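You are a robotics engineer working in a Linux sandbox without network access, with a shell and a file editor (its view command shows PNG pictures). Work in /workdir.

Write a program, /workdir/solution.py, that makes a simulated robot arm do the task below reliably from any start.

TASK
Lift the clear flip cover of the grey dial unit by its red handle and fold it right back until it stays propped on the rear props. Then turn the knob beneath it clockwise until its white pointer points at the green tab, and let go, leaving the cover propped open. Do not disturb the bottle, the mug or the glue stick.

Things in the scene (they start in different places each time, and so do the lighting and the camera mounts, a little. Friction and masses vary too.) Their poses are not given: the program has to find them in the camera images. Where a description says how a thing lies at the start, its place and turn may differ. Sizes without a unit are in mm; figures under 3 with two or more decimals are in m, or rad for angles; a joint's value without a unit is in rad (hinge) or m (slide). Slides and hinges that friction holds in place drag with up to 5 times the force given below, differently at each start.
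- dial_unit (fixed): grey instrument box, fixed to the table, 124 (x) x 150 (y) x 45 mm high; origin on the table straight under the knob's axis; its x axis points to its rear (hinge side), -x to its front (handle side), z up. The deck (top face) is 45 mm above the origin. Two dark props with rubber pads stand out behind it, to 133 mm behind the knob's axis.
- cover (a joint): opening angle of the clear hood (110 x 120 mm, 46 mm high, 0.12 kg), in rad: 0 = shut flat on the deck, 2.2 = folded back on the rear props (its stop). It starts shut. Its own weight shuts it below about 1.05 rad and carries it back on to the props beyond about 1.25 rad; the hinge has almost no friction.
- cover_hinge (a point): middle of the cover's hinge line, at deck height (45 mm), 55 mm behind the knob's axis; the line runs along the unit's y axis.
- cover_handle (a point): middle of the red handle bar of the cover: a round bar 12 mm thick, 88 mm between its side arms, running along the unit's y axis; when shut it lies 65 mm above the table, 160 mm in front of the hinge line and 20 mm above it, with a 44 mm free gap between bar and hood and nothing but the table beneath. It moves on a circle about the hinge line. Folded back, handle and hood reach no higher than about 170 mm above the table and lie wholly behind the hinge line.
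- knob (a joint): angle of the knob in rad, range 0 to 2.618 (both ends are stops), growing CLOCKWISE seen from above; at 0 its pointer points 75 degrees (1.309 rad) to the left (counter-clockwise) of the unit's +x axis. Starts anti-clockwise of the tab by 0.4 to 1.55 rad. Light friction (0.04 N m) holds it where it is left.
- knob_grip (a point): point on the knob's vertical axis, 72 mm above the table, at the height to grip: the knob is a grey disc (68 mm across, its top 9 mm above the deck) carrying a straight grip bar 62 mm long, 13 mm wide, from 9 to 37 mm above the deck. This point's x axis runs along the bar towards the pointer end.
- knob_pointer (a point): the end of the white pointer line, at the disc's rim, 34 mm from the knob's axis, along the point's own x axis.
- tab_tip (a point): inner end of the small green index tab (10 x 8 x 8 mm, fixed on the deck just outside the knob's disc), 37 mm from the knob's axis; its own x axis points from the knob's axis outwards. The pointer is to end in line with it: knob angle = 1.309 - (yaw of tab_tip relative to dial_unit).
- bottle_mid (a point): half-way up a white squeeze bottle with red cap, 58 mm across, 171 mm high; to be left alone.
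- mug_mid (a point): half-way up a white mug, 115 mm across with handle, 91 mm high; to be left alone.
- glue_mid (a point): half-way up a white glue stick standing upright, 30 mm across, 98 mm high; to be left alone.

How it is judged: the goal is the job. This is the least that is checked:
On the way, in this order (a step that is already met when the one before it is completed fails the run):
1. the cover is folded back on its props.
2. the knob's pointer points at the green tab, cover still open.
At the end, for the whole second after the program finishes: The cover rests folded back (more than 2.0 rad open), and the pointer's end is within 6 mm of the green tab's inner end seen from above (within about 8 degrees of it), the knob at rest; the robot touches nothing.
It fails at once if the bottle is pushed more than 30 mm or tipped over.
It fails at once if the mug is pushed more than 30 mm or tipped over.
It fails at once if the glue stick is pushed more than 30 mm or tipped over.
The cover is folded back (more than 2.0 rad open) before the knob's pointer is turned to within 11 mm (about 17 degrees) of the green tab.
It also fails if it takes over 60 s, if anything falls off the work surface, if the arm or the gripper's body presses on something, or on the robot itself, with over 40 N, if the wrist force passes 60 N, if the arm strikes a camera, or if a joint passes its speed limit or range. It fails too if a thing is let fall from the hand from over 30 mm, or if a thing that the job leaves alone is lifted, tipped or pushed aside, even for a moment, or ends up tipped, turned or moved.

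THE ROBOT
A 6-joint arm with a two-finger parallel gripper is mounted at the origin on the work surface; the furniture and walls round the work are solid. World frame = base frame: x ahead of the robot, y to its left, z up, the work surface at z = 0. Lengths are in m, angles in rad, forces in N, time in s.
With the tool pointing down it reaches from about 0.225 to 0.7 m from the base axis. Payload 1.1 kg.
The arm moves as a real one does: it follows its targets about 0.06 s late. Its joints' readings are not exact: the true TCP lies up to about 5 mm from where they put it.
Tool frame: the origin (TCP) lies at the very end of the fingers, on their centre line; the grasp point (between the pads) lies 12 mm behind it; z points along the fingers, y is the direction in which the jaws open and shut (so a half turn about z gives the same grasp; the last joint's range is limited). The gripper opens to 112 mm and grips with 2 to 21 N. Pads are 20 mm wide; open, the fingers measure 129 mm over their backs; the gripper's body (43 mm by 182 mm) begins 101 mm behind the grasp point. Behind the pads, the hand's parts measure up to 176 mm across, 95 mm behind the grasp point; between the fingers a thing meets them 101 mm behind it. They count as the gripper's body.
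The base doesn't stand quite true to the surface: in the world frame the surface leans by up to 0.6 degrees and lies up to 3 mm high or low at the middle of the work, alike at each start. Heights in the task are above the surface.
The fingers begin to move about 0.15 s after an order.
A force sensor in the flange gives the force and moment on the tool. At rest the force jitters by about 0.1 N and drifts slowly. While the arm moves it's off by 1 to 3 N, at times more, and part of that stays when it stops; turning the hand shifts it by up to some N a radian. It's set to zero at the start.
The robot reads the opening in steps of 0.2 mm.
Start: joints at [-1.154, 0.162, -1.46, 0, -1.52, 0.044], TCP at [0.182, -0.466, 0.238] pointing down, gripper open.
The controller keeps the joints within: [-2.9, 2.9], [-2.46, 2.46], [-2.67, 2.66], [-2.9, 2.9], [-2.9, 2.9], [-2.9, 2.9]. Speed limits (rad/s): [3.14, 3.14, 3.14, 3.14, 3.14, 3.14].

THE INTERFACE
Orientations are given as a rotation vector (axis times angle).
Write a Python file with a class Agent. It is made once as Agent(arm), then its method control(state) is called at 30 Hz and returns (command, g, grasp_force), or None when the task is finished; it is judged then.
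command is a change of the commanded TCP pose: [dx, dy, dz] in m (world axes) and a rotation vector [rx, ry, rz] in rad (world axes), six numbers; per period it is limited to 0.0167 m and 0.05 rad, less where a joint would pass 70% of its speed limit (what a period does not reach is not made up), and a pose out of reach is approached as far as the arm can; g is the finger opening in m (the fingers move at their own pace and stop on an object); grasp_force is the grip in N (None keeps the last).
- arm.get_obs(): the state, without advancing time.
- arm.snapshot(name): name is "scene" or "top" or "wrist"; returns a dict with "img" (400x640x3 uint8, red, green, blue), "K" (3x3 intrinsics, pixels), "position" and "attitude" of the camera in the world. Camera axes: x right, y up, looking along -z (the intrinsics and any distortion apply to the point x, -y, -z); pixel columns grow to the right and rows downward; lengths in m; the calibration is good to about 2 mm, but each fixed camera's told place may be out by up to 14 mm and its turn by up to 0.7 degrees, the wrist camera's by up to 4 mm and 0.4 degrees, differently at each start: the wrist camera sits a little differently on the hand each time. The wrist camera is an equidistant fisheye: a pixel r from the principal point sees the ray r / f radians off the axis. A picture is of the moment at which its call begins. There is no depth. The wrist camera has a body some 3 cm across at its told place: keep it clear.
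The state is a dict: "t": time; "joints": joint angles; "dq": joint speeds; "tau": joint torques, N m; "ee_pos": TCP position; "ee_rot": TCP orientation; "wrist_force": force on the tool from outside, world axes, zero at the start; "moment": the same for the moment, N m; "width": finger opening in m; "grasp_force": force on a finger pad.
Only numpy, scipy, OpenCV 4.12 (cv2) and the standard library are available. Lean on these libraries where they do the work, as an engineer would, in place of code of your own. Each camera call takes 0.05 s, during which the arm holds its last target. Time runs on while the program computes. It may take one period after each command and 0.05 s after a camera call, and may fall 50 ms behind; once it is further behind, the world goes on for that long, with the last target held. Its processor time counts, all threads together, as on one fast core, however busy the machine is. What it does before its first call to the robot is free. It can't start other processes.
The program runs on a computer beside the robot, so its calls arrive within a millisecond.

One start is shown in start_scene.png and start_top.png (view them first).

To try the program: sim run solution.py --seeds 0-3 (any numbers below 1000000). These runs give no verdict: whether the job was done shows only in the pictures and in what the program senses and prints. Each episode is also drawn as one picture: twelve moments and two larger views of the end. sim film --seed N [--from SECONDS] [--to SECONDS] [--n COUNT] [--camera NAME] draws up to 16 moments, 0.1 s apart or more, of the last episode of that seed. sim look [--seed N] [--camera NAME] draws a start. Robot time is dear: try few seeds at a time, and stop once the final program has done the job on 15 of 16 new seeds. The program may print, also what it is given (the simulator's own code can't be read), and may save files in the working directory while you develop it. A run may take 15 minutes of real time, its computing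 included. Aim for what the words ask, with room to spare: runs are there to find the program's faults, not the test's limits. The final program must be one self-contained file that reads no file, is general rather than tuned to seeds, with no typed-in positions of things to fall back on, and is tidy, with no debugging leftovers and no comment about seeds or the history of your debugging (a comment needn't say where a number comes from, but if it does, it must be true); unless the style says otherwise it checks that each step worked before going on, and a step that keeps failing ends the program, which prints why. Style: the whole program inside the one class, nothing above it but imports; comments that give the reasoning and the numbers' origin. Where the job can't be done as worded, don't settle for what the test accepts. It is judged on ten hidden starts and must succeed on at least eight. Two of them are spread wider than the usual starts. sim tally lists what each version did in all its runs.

View /workdir/start_scene.png

View /workdir/start_top.png

```bash
cd /workdir; ls -la; sim --help; sim run --help; sim look --help; sim film --help; nproc; python3 -V
```

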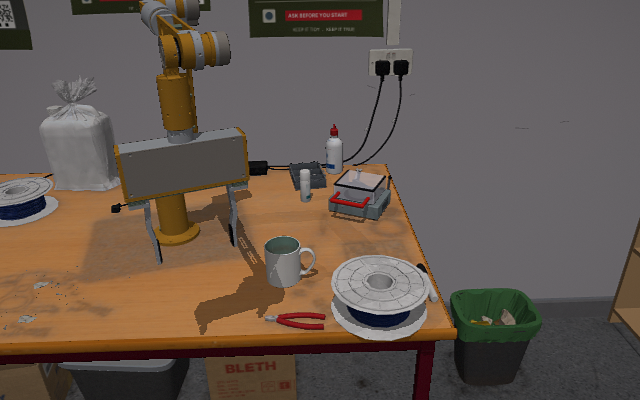

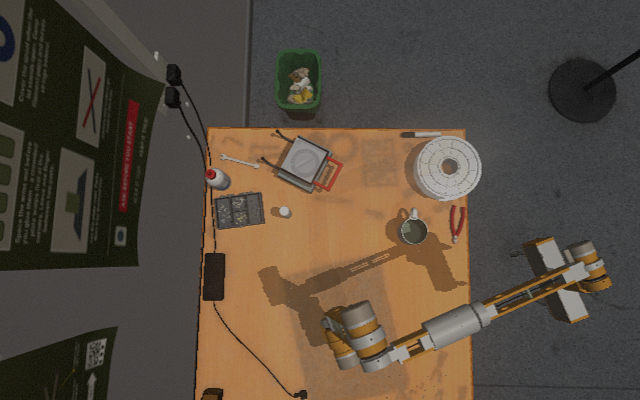

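```text
total 744
drwxr-xr-x  3 agent agent   4096 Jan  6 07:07 .
drwxr-xr-x 23 root  root    4096 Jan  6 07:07 ..
drwxr-xr-x  2 agent agent   4096 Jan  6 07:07 pics
-rw-r--r--  1 agent agent 325816 Jan  1  1970 start_scene.png
-rw-r--r--  1 agent agent 420664 Jan  1  1970 start_top.png
usage: sim [-h] {run,look,film,tally} ...

positional arguments:
  {run,look,film,tally}

options:
  -h, --help            show this help message and exit
usage: sim run [-h] [--seeds SEEDS] [--film] program

positional arguments:
  program

options:
  -h, --help     show this help message and exit
  --seeds SEEDS
  --film
usage: sim look [-h] [--seed SEED] [--camera CAMERA]

options:
  -h, --help       show this help message and exit
  --seed SEED
  --camera CAMERA
usage: sim film [-h] [--seed SEED] [--from START] [--to STOP] [--n N]
                [--camera CAMERA]

options:
  -h, --help       show this help message and exit
  --seed SEED
  --from START
  --to STOP
  --n N
  --camera CAMERA
4
Python 3.13.15
```

```bash
cd /workdir; for s in 1 2 3 4 5 6 7 8 9 10 11 12; do sim look --seed $s --camera top; done; sim look --seed 1 --camera wrist; ls pics; sim tally
```

```text
picture: /workdir/pics/look_1.png
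picture: /workdir/pics/look_2.png
picture: /workdir/pics/look_3.png
picture: /workdir/pics/look_4.png
picture: /workdir/pics/look_5.png
picture: /workdir/pics/look_6.png
picture: /workdir/pics/look_7.png
picture: /workdir/pics/look_8.png
picture: /workdir/pics/look_9.png
picture: /workdir/pics/look_10.png
picture: /workdir/pics/look_11.png
picture: /workdir/pics/look_12.png
picture: /workdir/pics/look_13.png
look_1.png
look_10.png
look_11.png
look_12.png
look_13.png
look_2.png
look_3.png
look_4.png
look_5.png
look_6.png
look_7.png
look_8.png
look_9.png
no runs yet
```

```bash
cd /workdir; python3 -c "
import cv2,numpy as np
ims=[cv2.imread(f'pics/look_{i}.png') for i in range(1,13)]
print(ims[0].shape)
ims=[cv2.resize(i[80:330,170:520],None,fx=1.4,fy=1.4) for i in ims]
cv2.imwrite('m.png',np.vstack([np.hstack(ims[i*4:i*4+4]) for i in range(3)]))"
```

View /workdir/m.png

View /workdir/pics/look_13.png

```text
(400, 640, 3)
```

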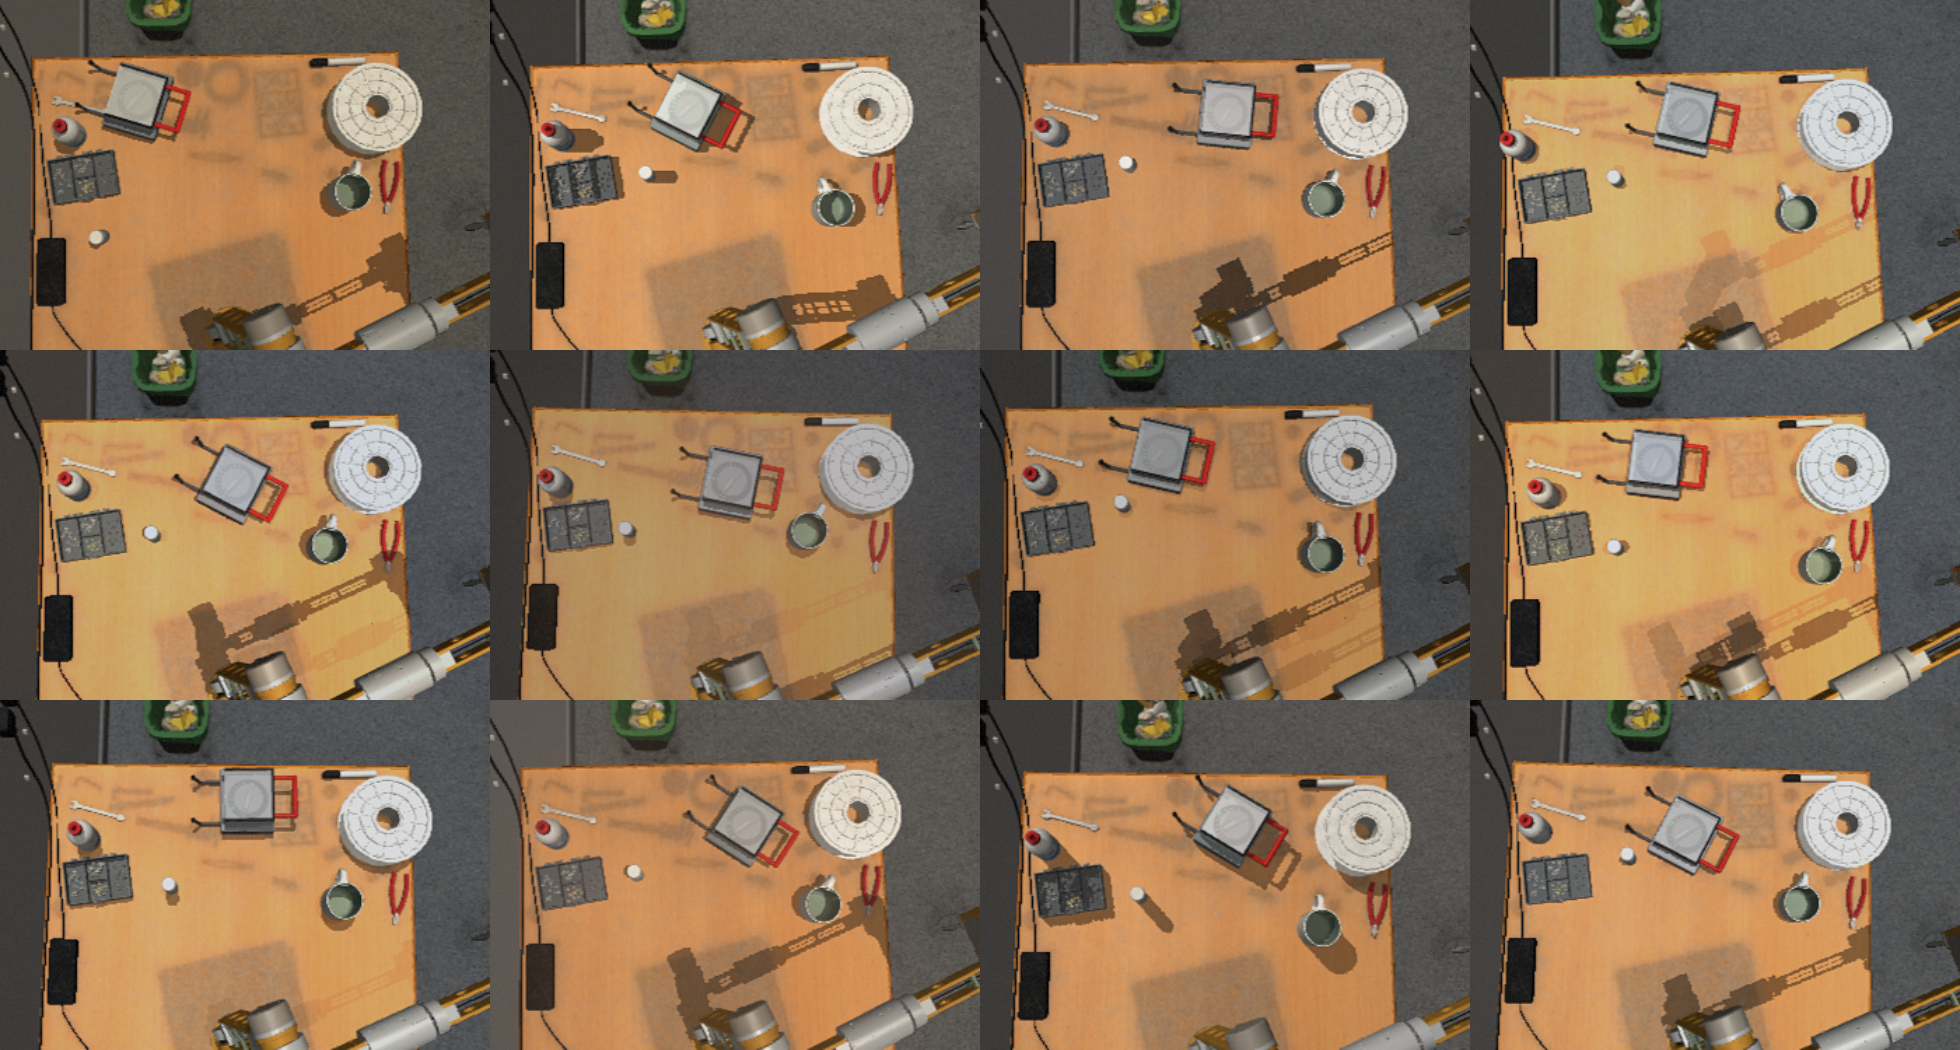

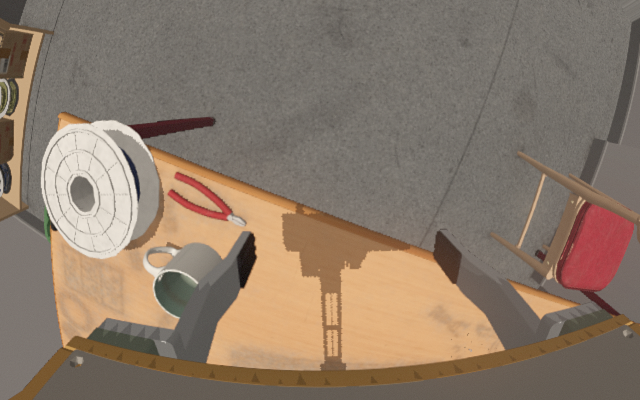

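```bash
cd /workdir; mkdir -p d; cat > probe.py <<'E'
import numpy as np, pickle
from scipy.spatial.transform import Rotation as R
class Agent:
    def __init__(s,arm):
        s.arm=arm; s.g=s.run(); s.log=[]
    def control(s,st):
        s.st=st; s.log.append(st)
        return next(s.g,None)
    def run(s):
        np.set_printoptions(precision=4,suppress=True)
        print(s.st)
        sn={n:s.arm.snapshot(n) for n in('top','scene','wrist')}
        for n,v in sn.items(): print(n,{k:x for k,x in v.items() if k!='img'})
        for i in range(15): yield [0.004,0.004,0.005,0.02,0,0],0.11,None
        for i in range(15): yield [0.004,0.004,0.0,0.0,0.02,0.02],0.11,None
        for i in range(15): yield [0.004,0.004,-0.002,-0.03,0.0,0.03],0.11,None
        for i in range(5): yield [0]*6,0.11,None
        pickle.dump((sn,s.log),open('d/probe.pkl','wb'))
E
sim run probe.py --seeds 1
```

```text
seed 1: ran (3.12 s)
  peaks (forces smoothed over 0.04 s; joint_speed as a share of its limit): {'wrist_N': 3.4, 'joint_speed': 0.3}
  printed:
    {'t': 0.0, 'joints': array([-1.1566,  0.1647, -1.4665,  0.0029, -1.5177,  0.0435]), 'dq': array([-0.0007, -0.0117,  0.013 , -0.0051,  0.0076,  0.0004]), 'tau': array([ 0.0384, -9.9313,  7.68  , -0.4517, -0.1274,  0.0071]), 'ee_pos': array([ 0.1813, -0.4645,  0.2338]), 'ee_rot': array([-2.5874,  1.7706,  0.0074]), 'wrist_force': array([0., 0., 0.]), 'moment': array([0.0082, 0.0055, 0.0031]), 'grasp_force': 0.0, 'width': 0.111584}
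    top {'K': array([[430.8191,   0.    , 318.92  ],
           [  0.    , 430.8191, 197.3813],
           [  0.    ,   0.    ,   1.    ]]), 'position': array([0.2474, 0.0747, 1.3788]), 'attitude': array([ 0.0658, -0.0775, -1.5882])}
    scene {'K': array([[478.3718,   0.    , 314.65  ],
           [  0.    , 478.3718, 191.4831],
           [  0.    ,   0.    ,   1.    ]]), 'position': array([ 0.3673, -1.1249,  0.6698]), 'attitude': array([ 1.1086, -0.0243, -0.0372])}
    wrist {'K': array([[309.7069,   0.    , 320.4279],
           [  0.    , 309.7069, 195.9894],
           [  0.    ,   0.    ,   1.    ]]), 'position': array([ 0.2264, -0.5295,  0.4073]), 'attitude': array([-0.0675,  0.3793, -2.7469])}
seed 1 drawn, picture: /workdir/pics/film_1_1.png
1 run
```

```bash
cd /workdir; cat > kin.py <<'E'
import numpy as np,pickle
from scipy.spatial.transform import Rotation as R
from scipy.optimize import least_squares
np.set_printoptions(precision=4,suppress=True,linewidth=150)
sn,log=pickle.load(open('d/probe.pkl','rb'))
s=log[0];Re=R.from_rotvec(s['ee_rot'])
print(Re.as_matrix())
print(Re.inv().apply(sn['wrist']['position']-s['ee_pos']));print((Re.inv()*R.from_rotvec(sn['wrist']['attitude'])).as_matrix())
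for s in log[::3]: print(round(s['t'],2),s['joints'],s['ee_pos'],s['ee_rot'],s['wrist_force'])
E
python3 kin.py
```

View /workdir/pics/film_1_1.png

```text
[[ 0.3622 -0.9321 -0.0003]
 [-0.9321 -0.3621  0.0079]
 [-0.0075 -0.0026 -1.    ]]
[ 0.0757 -0.019  -0.174 ]
[[ 0.0004  0.9647  0.2633]
 [ 1.     -0.0004 -0.0001]
 [ 0.      0.2633 -0.9647]]
0.0 [-1.1566  0.1647 -1.4665  0.0029 -1.5177  0.0435] [ 0.1813 -0.4645  0.2338] [-2.5874  1.7706  0.0074] [0. 0. 0.]
0.25 [-1.1499  0.1777 -1.4362  0.0147 -1.5752  0.0517] [ 0.1848 -0.4551  0.2406] [-2.5601  1.755   0.0509] [-0.1246  0.8622 -2.0615]
0.35 [-1.1342  0.2045 -1.3688  0.0405 -1.6575  0.0694] [ 0.1981 -0.4463  0.2566] [-2.5241  1.7304  0.0862] [-0.1428 -0.2531 -0.1057]
0.45 [-1.119   0.2345 -1.301   0.0688 -1.7476  0.0905] [ 0.2104 -0.4346  0.272 ] [-2.4819  1.7019  0.1349] [-0.291  -0.5634 -0.4131]
0.55 [-1.1044  0.2661 -1.2333  0.1    -1.8354  0.1152] [ 0.2226 -0.4229  0.2871] [-2.4386  1.6733  0.1827] [ 0.31    0.0029 -0.5706]
0.65 [-1.0904  0.299  -1.1655  0.1347 -1.921   0.1441] [ 0.2347 -0.4111  0.3023] [-2.3943  1.6446  0.2292] [ 0.1347 -0.8283 -2.4269]
0.75 [-1.0521  0.3223 -1.1246  0.12   -1.9751  0.1622] [ 0.2441 -0.4014  0.3101] [-2.4087  1.6175  0.2964] [-0.657  -1.2294 -2.8369]
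0.85 [-0.9834  0.34   -1.1104  0.0788 -2.0054  0.1629] [ 0.2588 -0.3875  0.3098] [-2.4728  1.5578  0.3797] [ 0.4741 -1.2875 -2.2139]
0.95 [-0.9155  0.3598 -1.0953  0.0306 -2.0359  0.1641] [ 0.2714 -0.375   0.3097] [-2.5369  1.5047  0.4682] [ 1.5564 -0.36   -2.4873]
1.05 [-0.8506  0.3826 -1.0788 -0.0161 -2.0677  0.1641] [ 0.2834 -0.363   0.3097] [-2.5963  1.4517  0.5575] [ 1.4364 -0.6073 -2.2747]
1.15 [-0.7885  0.4083 -1.0611 -0.0617 -2.1007  0.1609] [ 0.2949 -0.3515  0.3098] [-2.6519  1.396   0.6478] [ 1.582  -0.2286 -4.3507]
1.25 [-0.7178  0.3957 -1.0963 -0.1196 -2.0692  0.1574] [ 0.3075 -0.3411  0.3041] [-2.7513  1.346   0.6764] [ 3.314   0.05   -3.4441]
1.35 [-0.6326  0.3385 -1.1789 -0.1881 -1.9878  0.1573] [ 0.3204 -0.3281  0.2997] [ 2.7328 -1.2114 -0.5996] [ 3.1724  1.393  -2.2712]
1.45 [-0.5427  0.2839 -1.2654 -0.2577 -1.9054  0.1668] [ 0.334  -0.3142  0.2941] [ 2.6994 -1.0719 -0.5203] [ 5.5487  4.2449 -2.892 ]
1.55 [-0.4566  0.2349 -1.3513 -0.3312 -1.8274  0.1845] [ 0.3455 -0.3024  0.2883] [ 2.6555 -0.9418 -0.4459] [ 3.9636  4.0872 -1.9642]
1.65 [-0.369   0.192  -1.436  -0.4071 -1.7546  0.2125] [ 0.3574 -0.2901  0.2823] [ 2.6048 -0.817  -0.3737] [ 3.5449  5.6673 -2.2618]
1.75 [-0.3245  0.1732 -1.4774 -0.4425 -1.7227  0.2284] [ 0.3633 -0.2824  0.2788] [ 2.5811 -0.7551 -0.3419] [ 3.6954  5.2643 -2.7246]
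```

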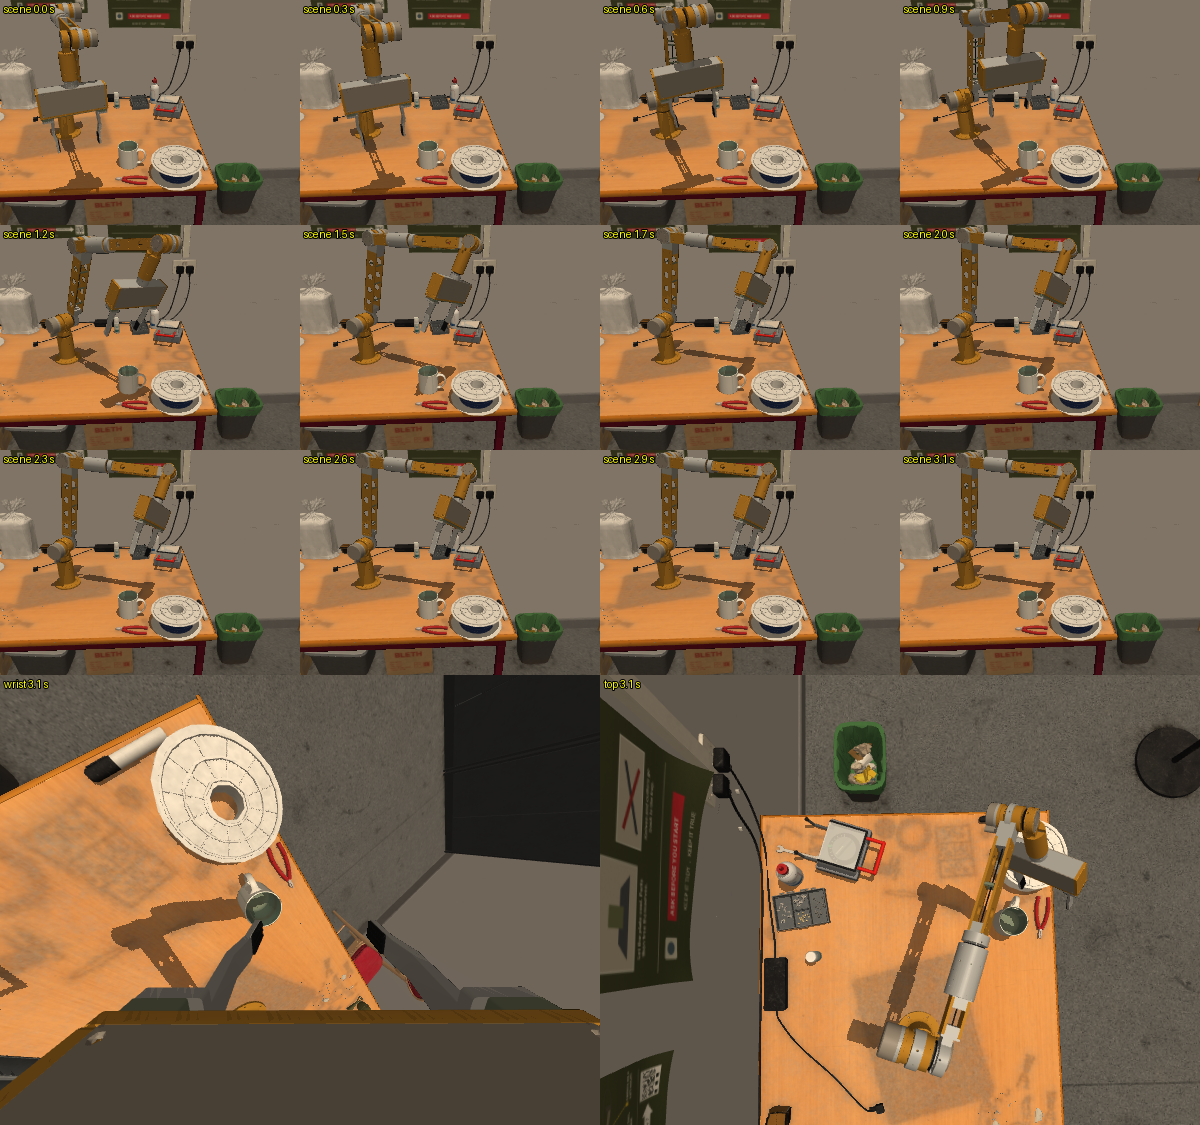

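```bash
cd /workdir; cat > kin.py <<'E'
import numpy as np,pickle,itertools
from scipy.spatial.transform import Rotation as R
from scipy.optimize import least_squares
np.set_printoptions(precision=4,suppress=True,linewidth=150)
sn,log=pickle.load(open('d/probe.pkl','rb'))
def frames(q,s4,s6,o):
    r=R.identity();out=[]
    for a,x in zip(('z','y','y','z','y','z'),q*[1,1,-1,s4,-1,s6]):
        r=r*R.from_euler(a,x);out.append(r)
    out[-1]=out[-1]*R.from_euler('z',o);return out
for s4,s6,o in itertools.product((1,-1),(1,-1),(0,np.pi/2,np.pi,-np.pi/2)):
    e=max((frames(s['joints'],s4,s6,o)[-1].inv()*R.from_rotvec(s['ee_rot'])).magnitude() for s in log)
    if e<0.1:
        print(s4,s6,o,e)
        A=[];b=[]
        for s in log:
            f=[x.as_matrix() for x in frames(s['joints'],s4,s6,o)]
            A.append(np.c_[[0,0,1],f[0][:,0],f[0][:,1],f[1][:,2],f[1][:,0],f[2][:,2],f[2][:,0],f[3][:,1],f[5][:,2],f[5][:,0],f[5][:,1]]);b.append(s['ee_pos'])
        A=np.vstack(A);b=np.hstack(b);x=np.linalg.lstsq(A,b,rcond=None)[0];print(x,abs(A@x-b).max())
E
python3 kin.py
```

```text
1 1 3.141592653589793 7.972955923212232e-16
[ 0.1973 -0.      0.0145  0.3835  0.      0.4384  0.     -0.0365  0.3152 -0.     -0.    ] 7.216449660063518e-16
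```

```bash
cd /workdir; cat > g.py <<'E'
import numpy as np,pickle,cv2
from scipy.spatial.transform import Rotation as R
np.set_printoptions(precision=4,suppress=True,linewidth=150)
sn,log=pickle.load(open('d/probe.pkl','rb'))
def proj(s,P):
    c=R.from_rotvec(s['attitude']).inv().apply(P.reshape(-1,3)-s['position'])*[1,-1,-1]
    return (c[:,:2]/c[:,2:]*s['K'][0,0]+s['K'][:2,2]).reshape(*P.shape[:-1],2)
X,Y=np.meshgrid(np.arange(.9,-.1,-.001),np.arange(.7,-.5,-.001),indexing='ij')
uv=proj(sn['top'],np.dstack([X,Y,0*X])).astype('f4')
im=cv2.remap(sn['top']['img'],uv[...,0],uv[...,1],cv2.INTER_CUBIC)
im[::100,::4]=255;im[::4,::100]=255
cv2.imwrite('m.png',im[...,::-1])
cv2.imwrite('m2.png',cv2.resize(sn['scene']['img'][...,::-1],None,fx=2,fy=2,interpolation=cv2.INTER_CUBIC))
E
python3 g.py
```

View /workdir/m.png

View /workdir/m2.png

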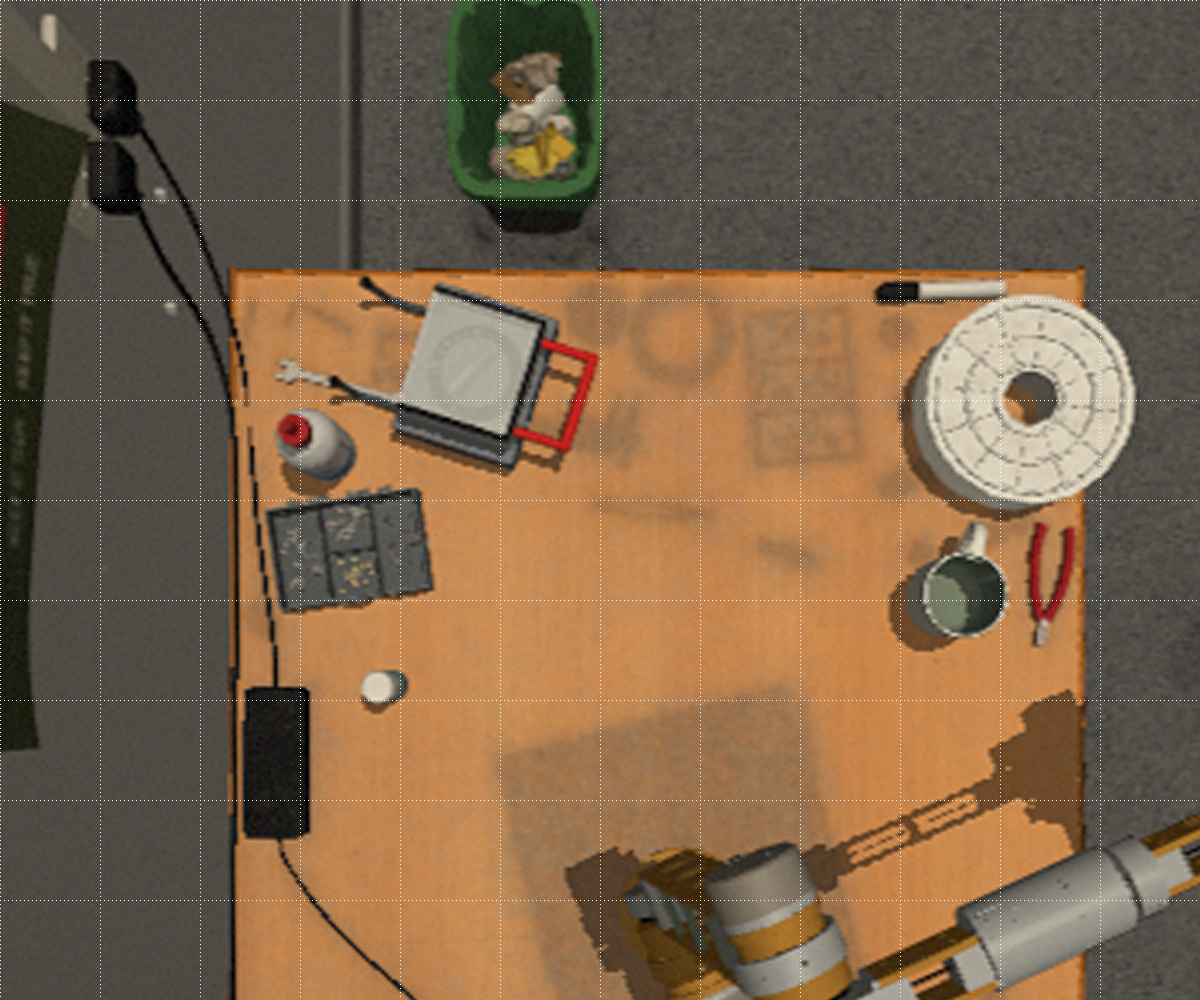

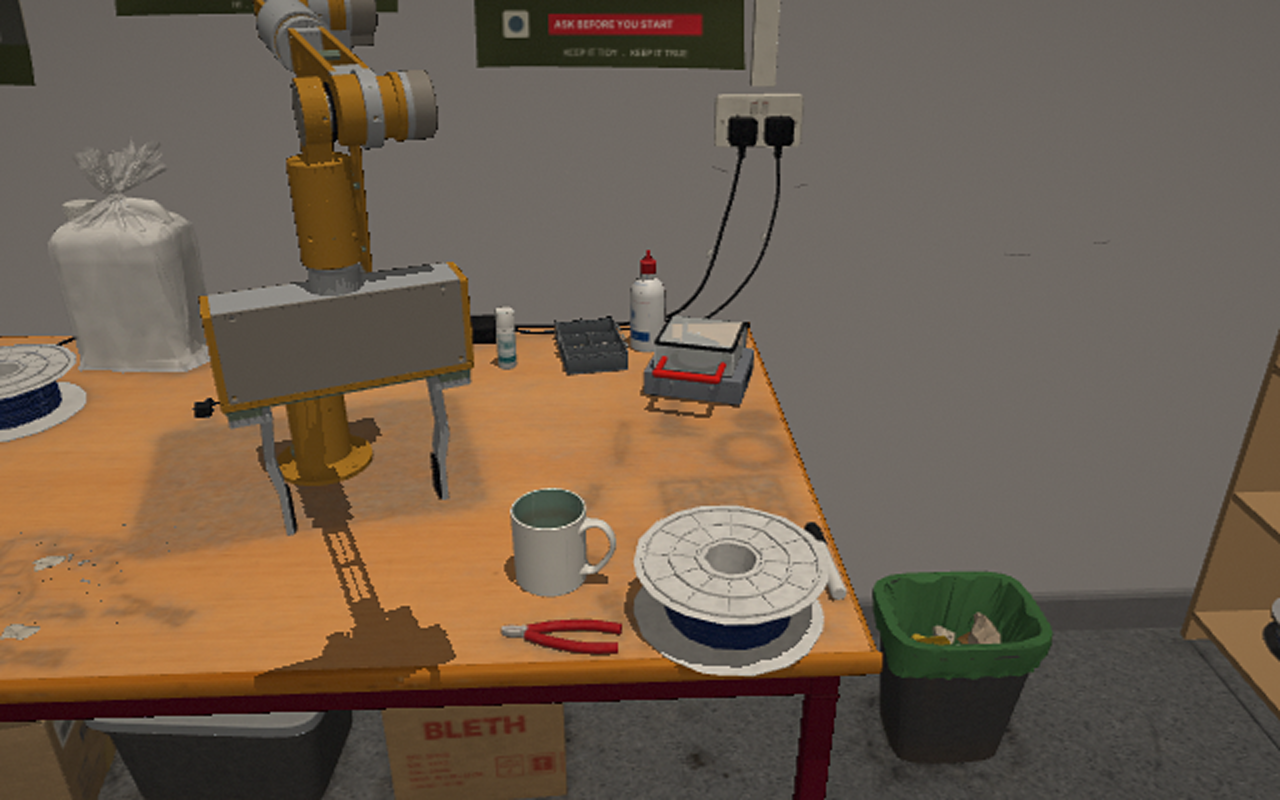

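```bash
cd /workdir; cat > probe2.py <<'E'
import numpy as np, pickle, cv2, time
from scipy.spatial.transform import Rotation as R
class Agent:
    def __init__(s,arm):
        s.arm=arm; s.g=s.run(); s.log=[]; s.op=0.11; s.sn=[]
    def control(s,st):
        s.st=st; s.log.append(st)
        c=next(s.g,None)
        return None if c is None else (c,s.op,None)
    @staticmethod
    def find(v):
        X,Y=np.meshgrid(np.arange(0,.8,.003),np.arange(-.7,.7,.003))
        c=R.from_rotvec(v['attitude']).inv().apply(np.c_[X.ravel(),Y.ravel(),0*X.ravel()+.065]-v['position'])*[1,-1,-1]
        uv=(c[:,:2]/c[:,2:]*v['K'][0,0]+v['K'][:2,2]).reshape(*X.shape,2).astype('f4')
        im=v['img'].astype('f4'); red=np.clip((im[...,0]-2*im[...,1]+im[...,2])/(im.sum(2)+30),0,1)
        m=cv2.remap(red,uv[...,0],uv[...,1],cv2.INTER_LINEAR)
        a,b=np.meshgrid(*[np.arange(-25,26)*.003]*2)
        res=[]
        for yaw in np.radians(np.arange(0,360,5)):
            x=a*np.cos(yaw)+b*np.sin(yaw);y=-a*np.sin(yaw)+b*np.cos(yaw)
            t=((abs(x)<.006)&(abs(y)<.048))|((x>0)&(x<.05)&(abs(abs(y)-.044)<.004))
            t=cv2.GaussianBlur(t.astype('f4'),(0,0),1)
            _,sc,_,loc=cv2.minMaxLoc(cv2.matchTemplate(m,t,cv2.TM_CCOEFF_NORMED))
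            res.append((sc,X[0,loc[0]+25],Y[loc[1]+25,0],yaw))
        return max(res)
    def move(s,p,r,T):
        dp=p-s.st['ee_pos'];dr=(r*R.from_rotvec(s.st['ee_rot']).inv()).as_rotvec()
        u=np.linspace(0,1,int(T*30)+1)
        for d in np.diff(u**3*(10-15*u+6*u*u)): yield np.r_[dp,dr]*d
        for i in range(10): yield np.zeros(6)
    def run(s):
        np.set_printoptions(precision=4,suppress=True)
        v=s.arm.snapshot('top');s.sn.append((v,s.st))
        sc,x,y,yaw=s.find(v);print(sc,x,y,yaw)
        for i in range(3): yield np.zeros(6)
        print(s.st['t'])
        H=np.array([x,y,.065])
        def down(a): return R.from_euler('z',a)*R.from_euler('x',np.pi)
        yield from s.move(s.st['ee_pos']+[0,0,.01],R.from_rotvec(s.st['ee_rot']),.3)
        for da,h,T in((-1.,.14,2.5),(1.,.14,2.8),(0,.08,1.5)):
            r=down(yaw-np.pi/2+da)
            p=H+[0,0,h]-r.apply([.04,0,0])
            yield from s.move(p,r,T)
            print(s.st['ee_pos']-p,s.st['joints'],s.st['wrist_force'])
            v=s.arm.snapshot('wrist');s.sn.append((v,s.st));yield np.zeros(6)
            Re=R.from_rotvec(s.st['ee_rot']);print(' mount',Re.inv().apply(v['position']-s.st['ee_pos']),(Re.inv()*R.from_rotvec(v['attitude'])).as_rotvec())
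        s.op=0.0
        for i in range(40): yield np.zeros(6)
        v=s.arm.snapshot('wrist');s.sn.append((v,s.st))
        pickle.dump((s.sn,s.log,(x,y,yaw)),open('d/p2_%d.pkl'%(x*1e3+y*1e6),'wb'))
E
python3 -c "
import pickle,cv2,time
from probe2 import Agent
sn,log=pickle.load(open('d/probe.pkl','rb'));v=sn['top']
for i in range(1,13):
    v['img']=cv2.imread(f'pics/look_{i}.png')[...,::-1];t=time.process_time();print(i,[round(float(x),3) for x in Agent.find(v)],time.process_time()-t)
"; sim run probe2.py --seeds 2-3; ls d
```

```text
1 [0.939, 0.486, 0.119, 1.222] 0.5632912829999999
2 [0.938, 0.444, -0.004, 1.047] 0.5657174569999999
3 [0.946, 0.471, -0.127, 1.396] 0.5485150719999998
4 [1.0, 0.249, 0.101, 0.698] 0.5475666910000001
5 [1.0, 0.267, 0.086, 1.396] 0.5421384540000003
6 [0.929, 0.423, -0.112, 1.396] 0.5416680859999996
7 [0.963, 0.483, 0.02, 1.309] 0.5363580850000007
8 [1.0, 0.207, 0.263, 4.887] 0.5393124360000003
9 [0.927, 0.516, -0.13, 1.571] 0.5341608240000006
10 [0.932, 0.399, -0.127, 0.96] 0.5345113179999998
11 [0.945, 0.402, -0.127, 1.047] 0.5394218250000007
12 [0.949, 0.39, -0.043, 1.047] 0.5371367769999997
seed 2: ran (11.62 s, 0.1 s of it while the program computed)
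  peaks (forces smoothed over 0.04 s; joint_speed as a share of its limit): {'wrist_N': 0.78, 'joint_speed': 0.45}
  printed:
    0.9495496153831482 0.47700000000000004 -0.012999999999999345 1.0471975511965976
    0.25
    [ 0.     -0.0017  0.0006] [ 0.1002  0.1068 -1.5964 -0.0014 -1.439   1.6277] [-0.5767 -1.1624  0.4991]
     mount [ 0.0755 -0.019  -0.174 ] [2.0795 2.0785 0.2786]
    [-0.0001  0.0017  0.0001] [-0.0174  0.0203 -1.6889 -0.0001 -1.4331 -0.4988] [-1.317   3.3777  0.2464]
     mount [ 0.0756 -0.019  -0.174 ] [2.0797 2.0782 0.2788]
    [ 0.0001 -0.0001  0.0001] [ 0.0653  0.0524 -1.7956 -0.0001 -1.2931  0.5913] [0.5258 1.1301 0.2149]
     mount [ 0.0757 -0.0189 -0.1741] [2.079  2.0794 0.2787]
seed 3: ran (11.63 s, 0.12 s of it while the program computed)
  peaks (forces smoothed over 0.04 s; joint_speed as a share of its limit): {'wrist_N': 0.63, 'joint_speed': 0.46}
  printed:
    0.9420053958892822 0.498 -0.14199999999999946 1.4835298641951802
    0.2667
    [-0.0006 -0.0022  0.0006] [-0.1778  0.1458 -1.5531 -0.0014 -1.4428  0.9147] [-0.4468 -0.2235 -0.307 ]
     mount [ 0.076  -0.0187 -0.174 ] [2.0786 2.0796 0.2788]
    [ 0.0004  0.0017 -0.    ] [-0.3045  0.1809 -1.5142  0.0002 -1.4475 -1.2225] [-3.6926 -0.6413 -0.0207]
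     mount [ 0.0756 -0.019  -0.174 ] [2.0797 2.0782 0.2786]
    [0.0002 0.     0.0001] [-0.2477  0.1456 -1.6941  0.0002 -1.3019 -0.1582] [-2.3255  0.3183 -0.7316]
     mount [ 0.0757 -0.0189 -0.174 ] [2.0789 2.0792 0.279 ]
seed 2 drawn, picture: /workdir/pics/film_3_2.png
seed 3 drawn, picture: /workdir/pics/film_3_3.png
2 run
p2_-12522.pkl
p2_-141501.pkl
probe.pkl
```

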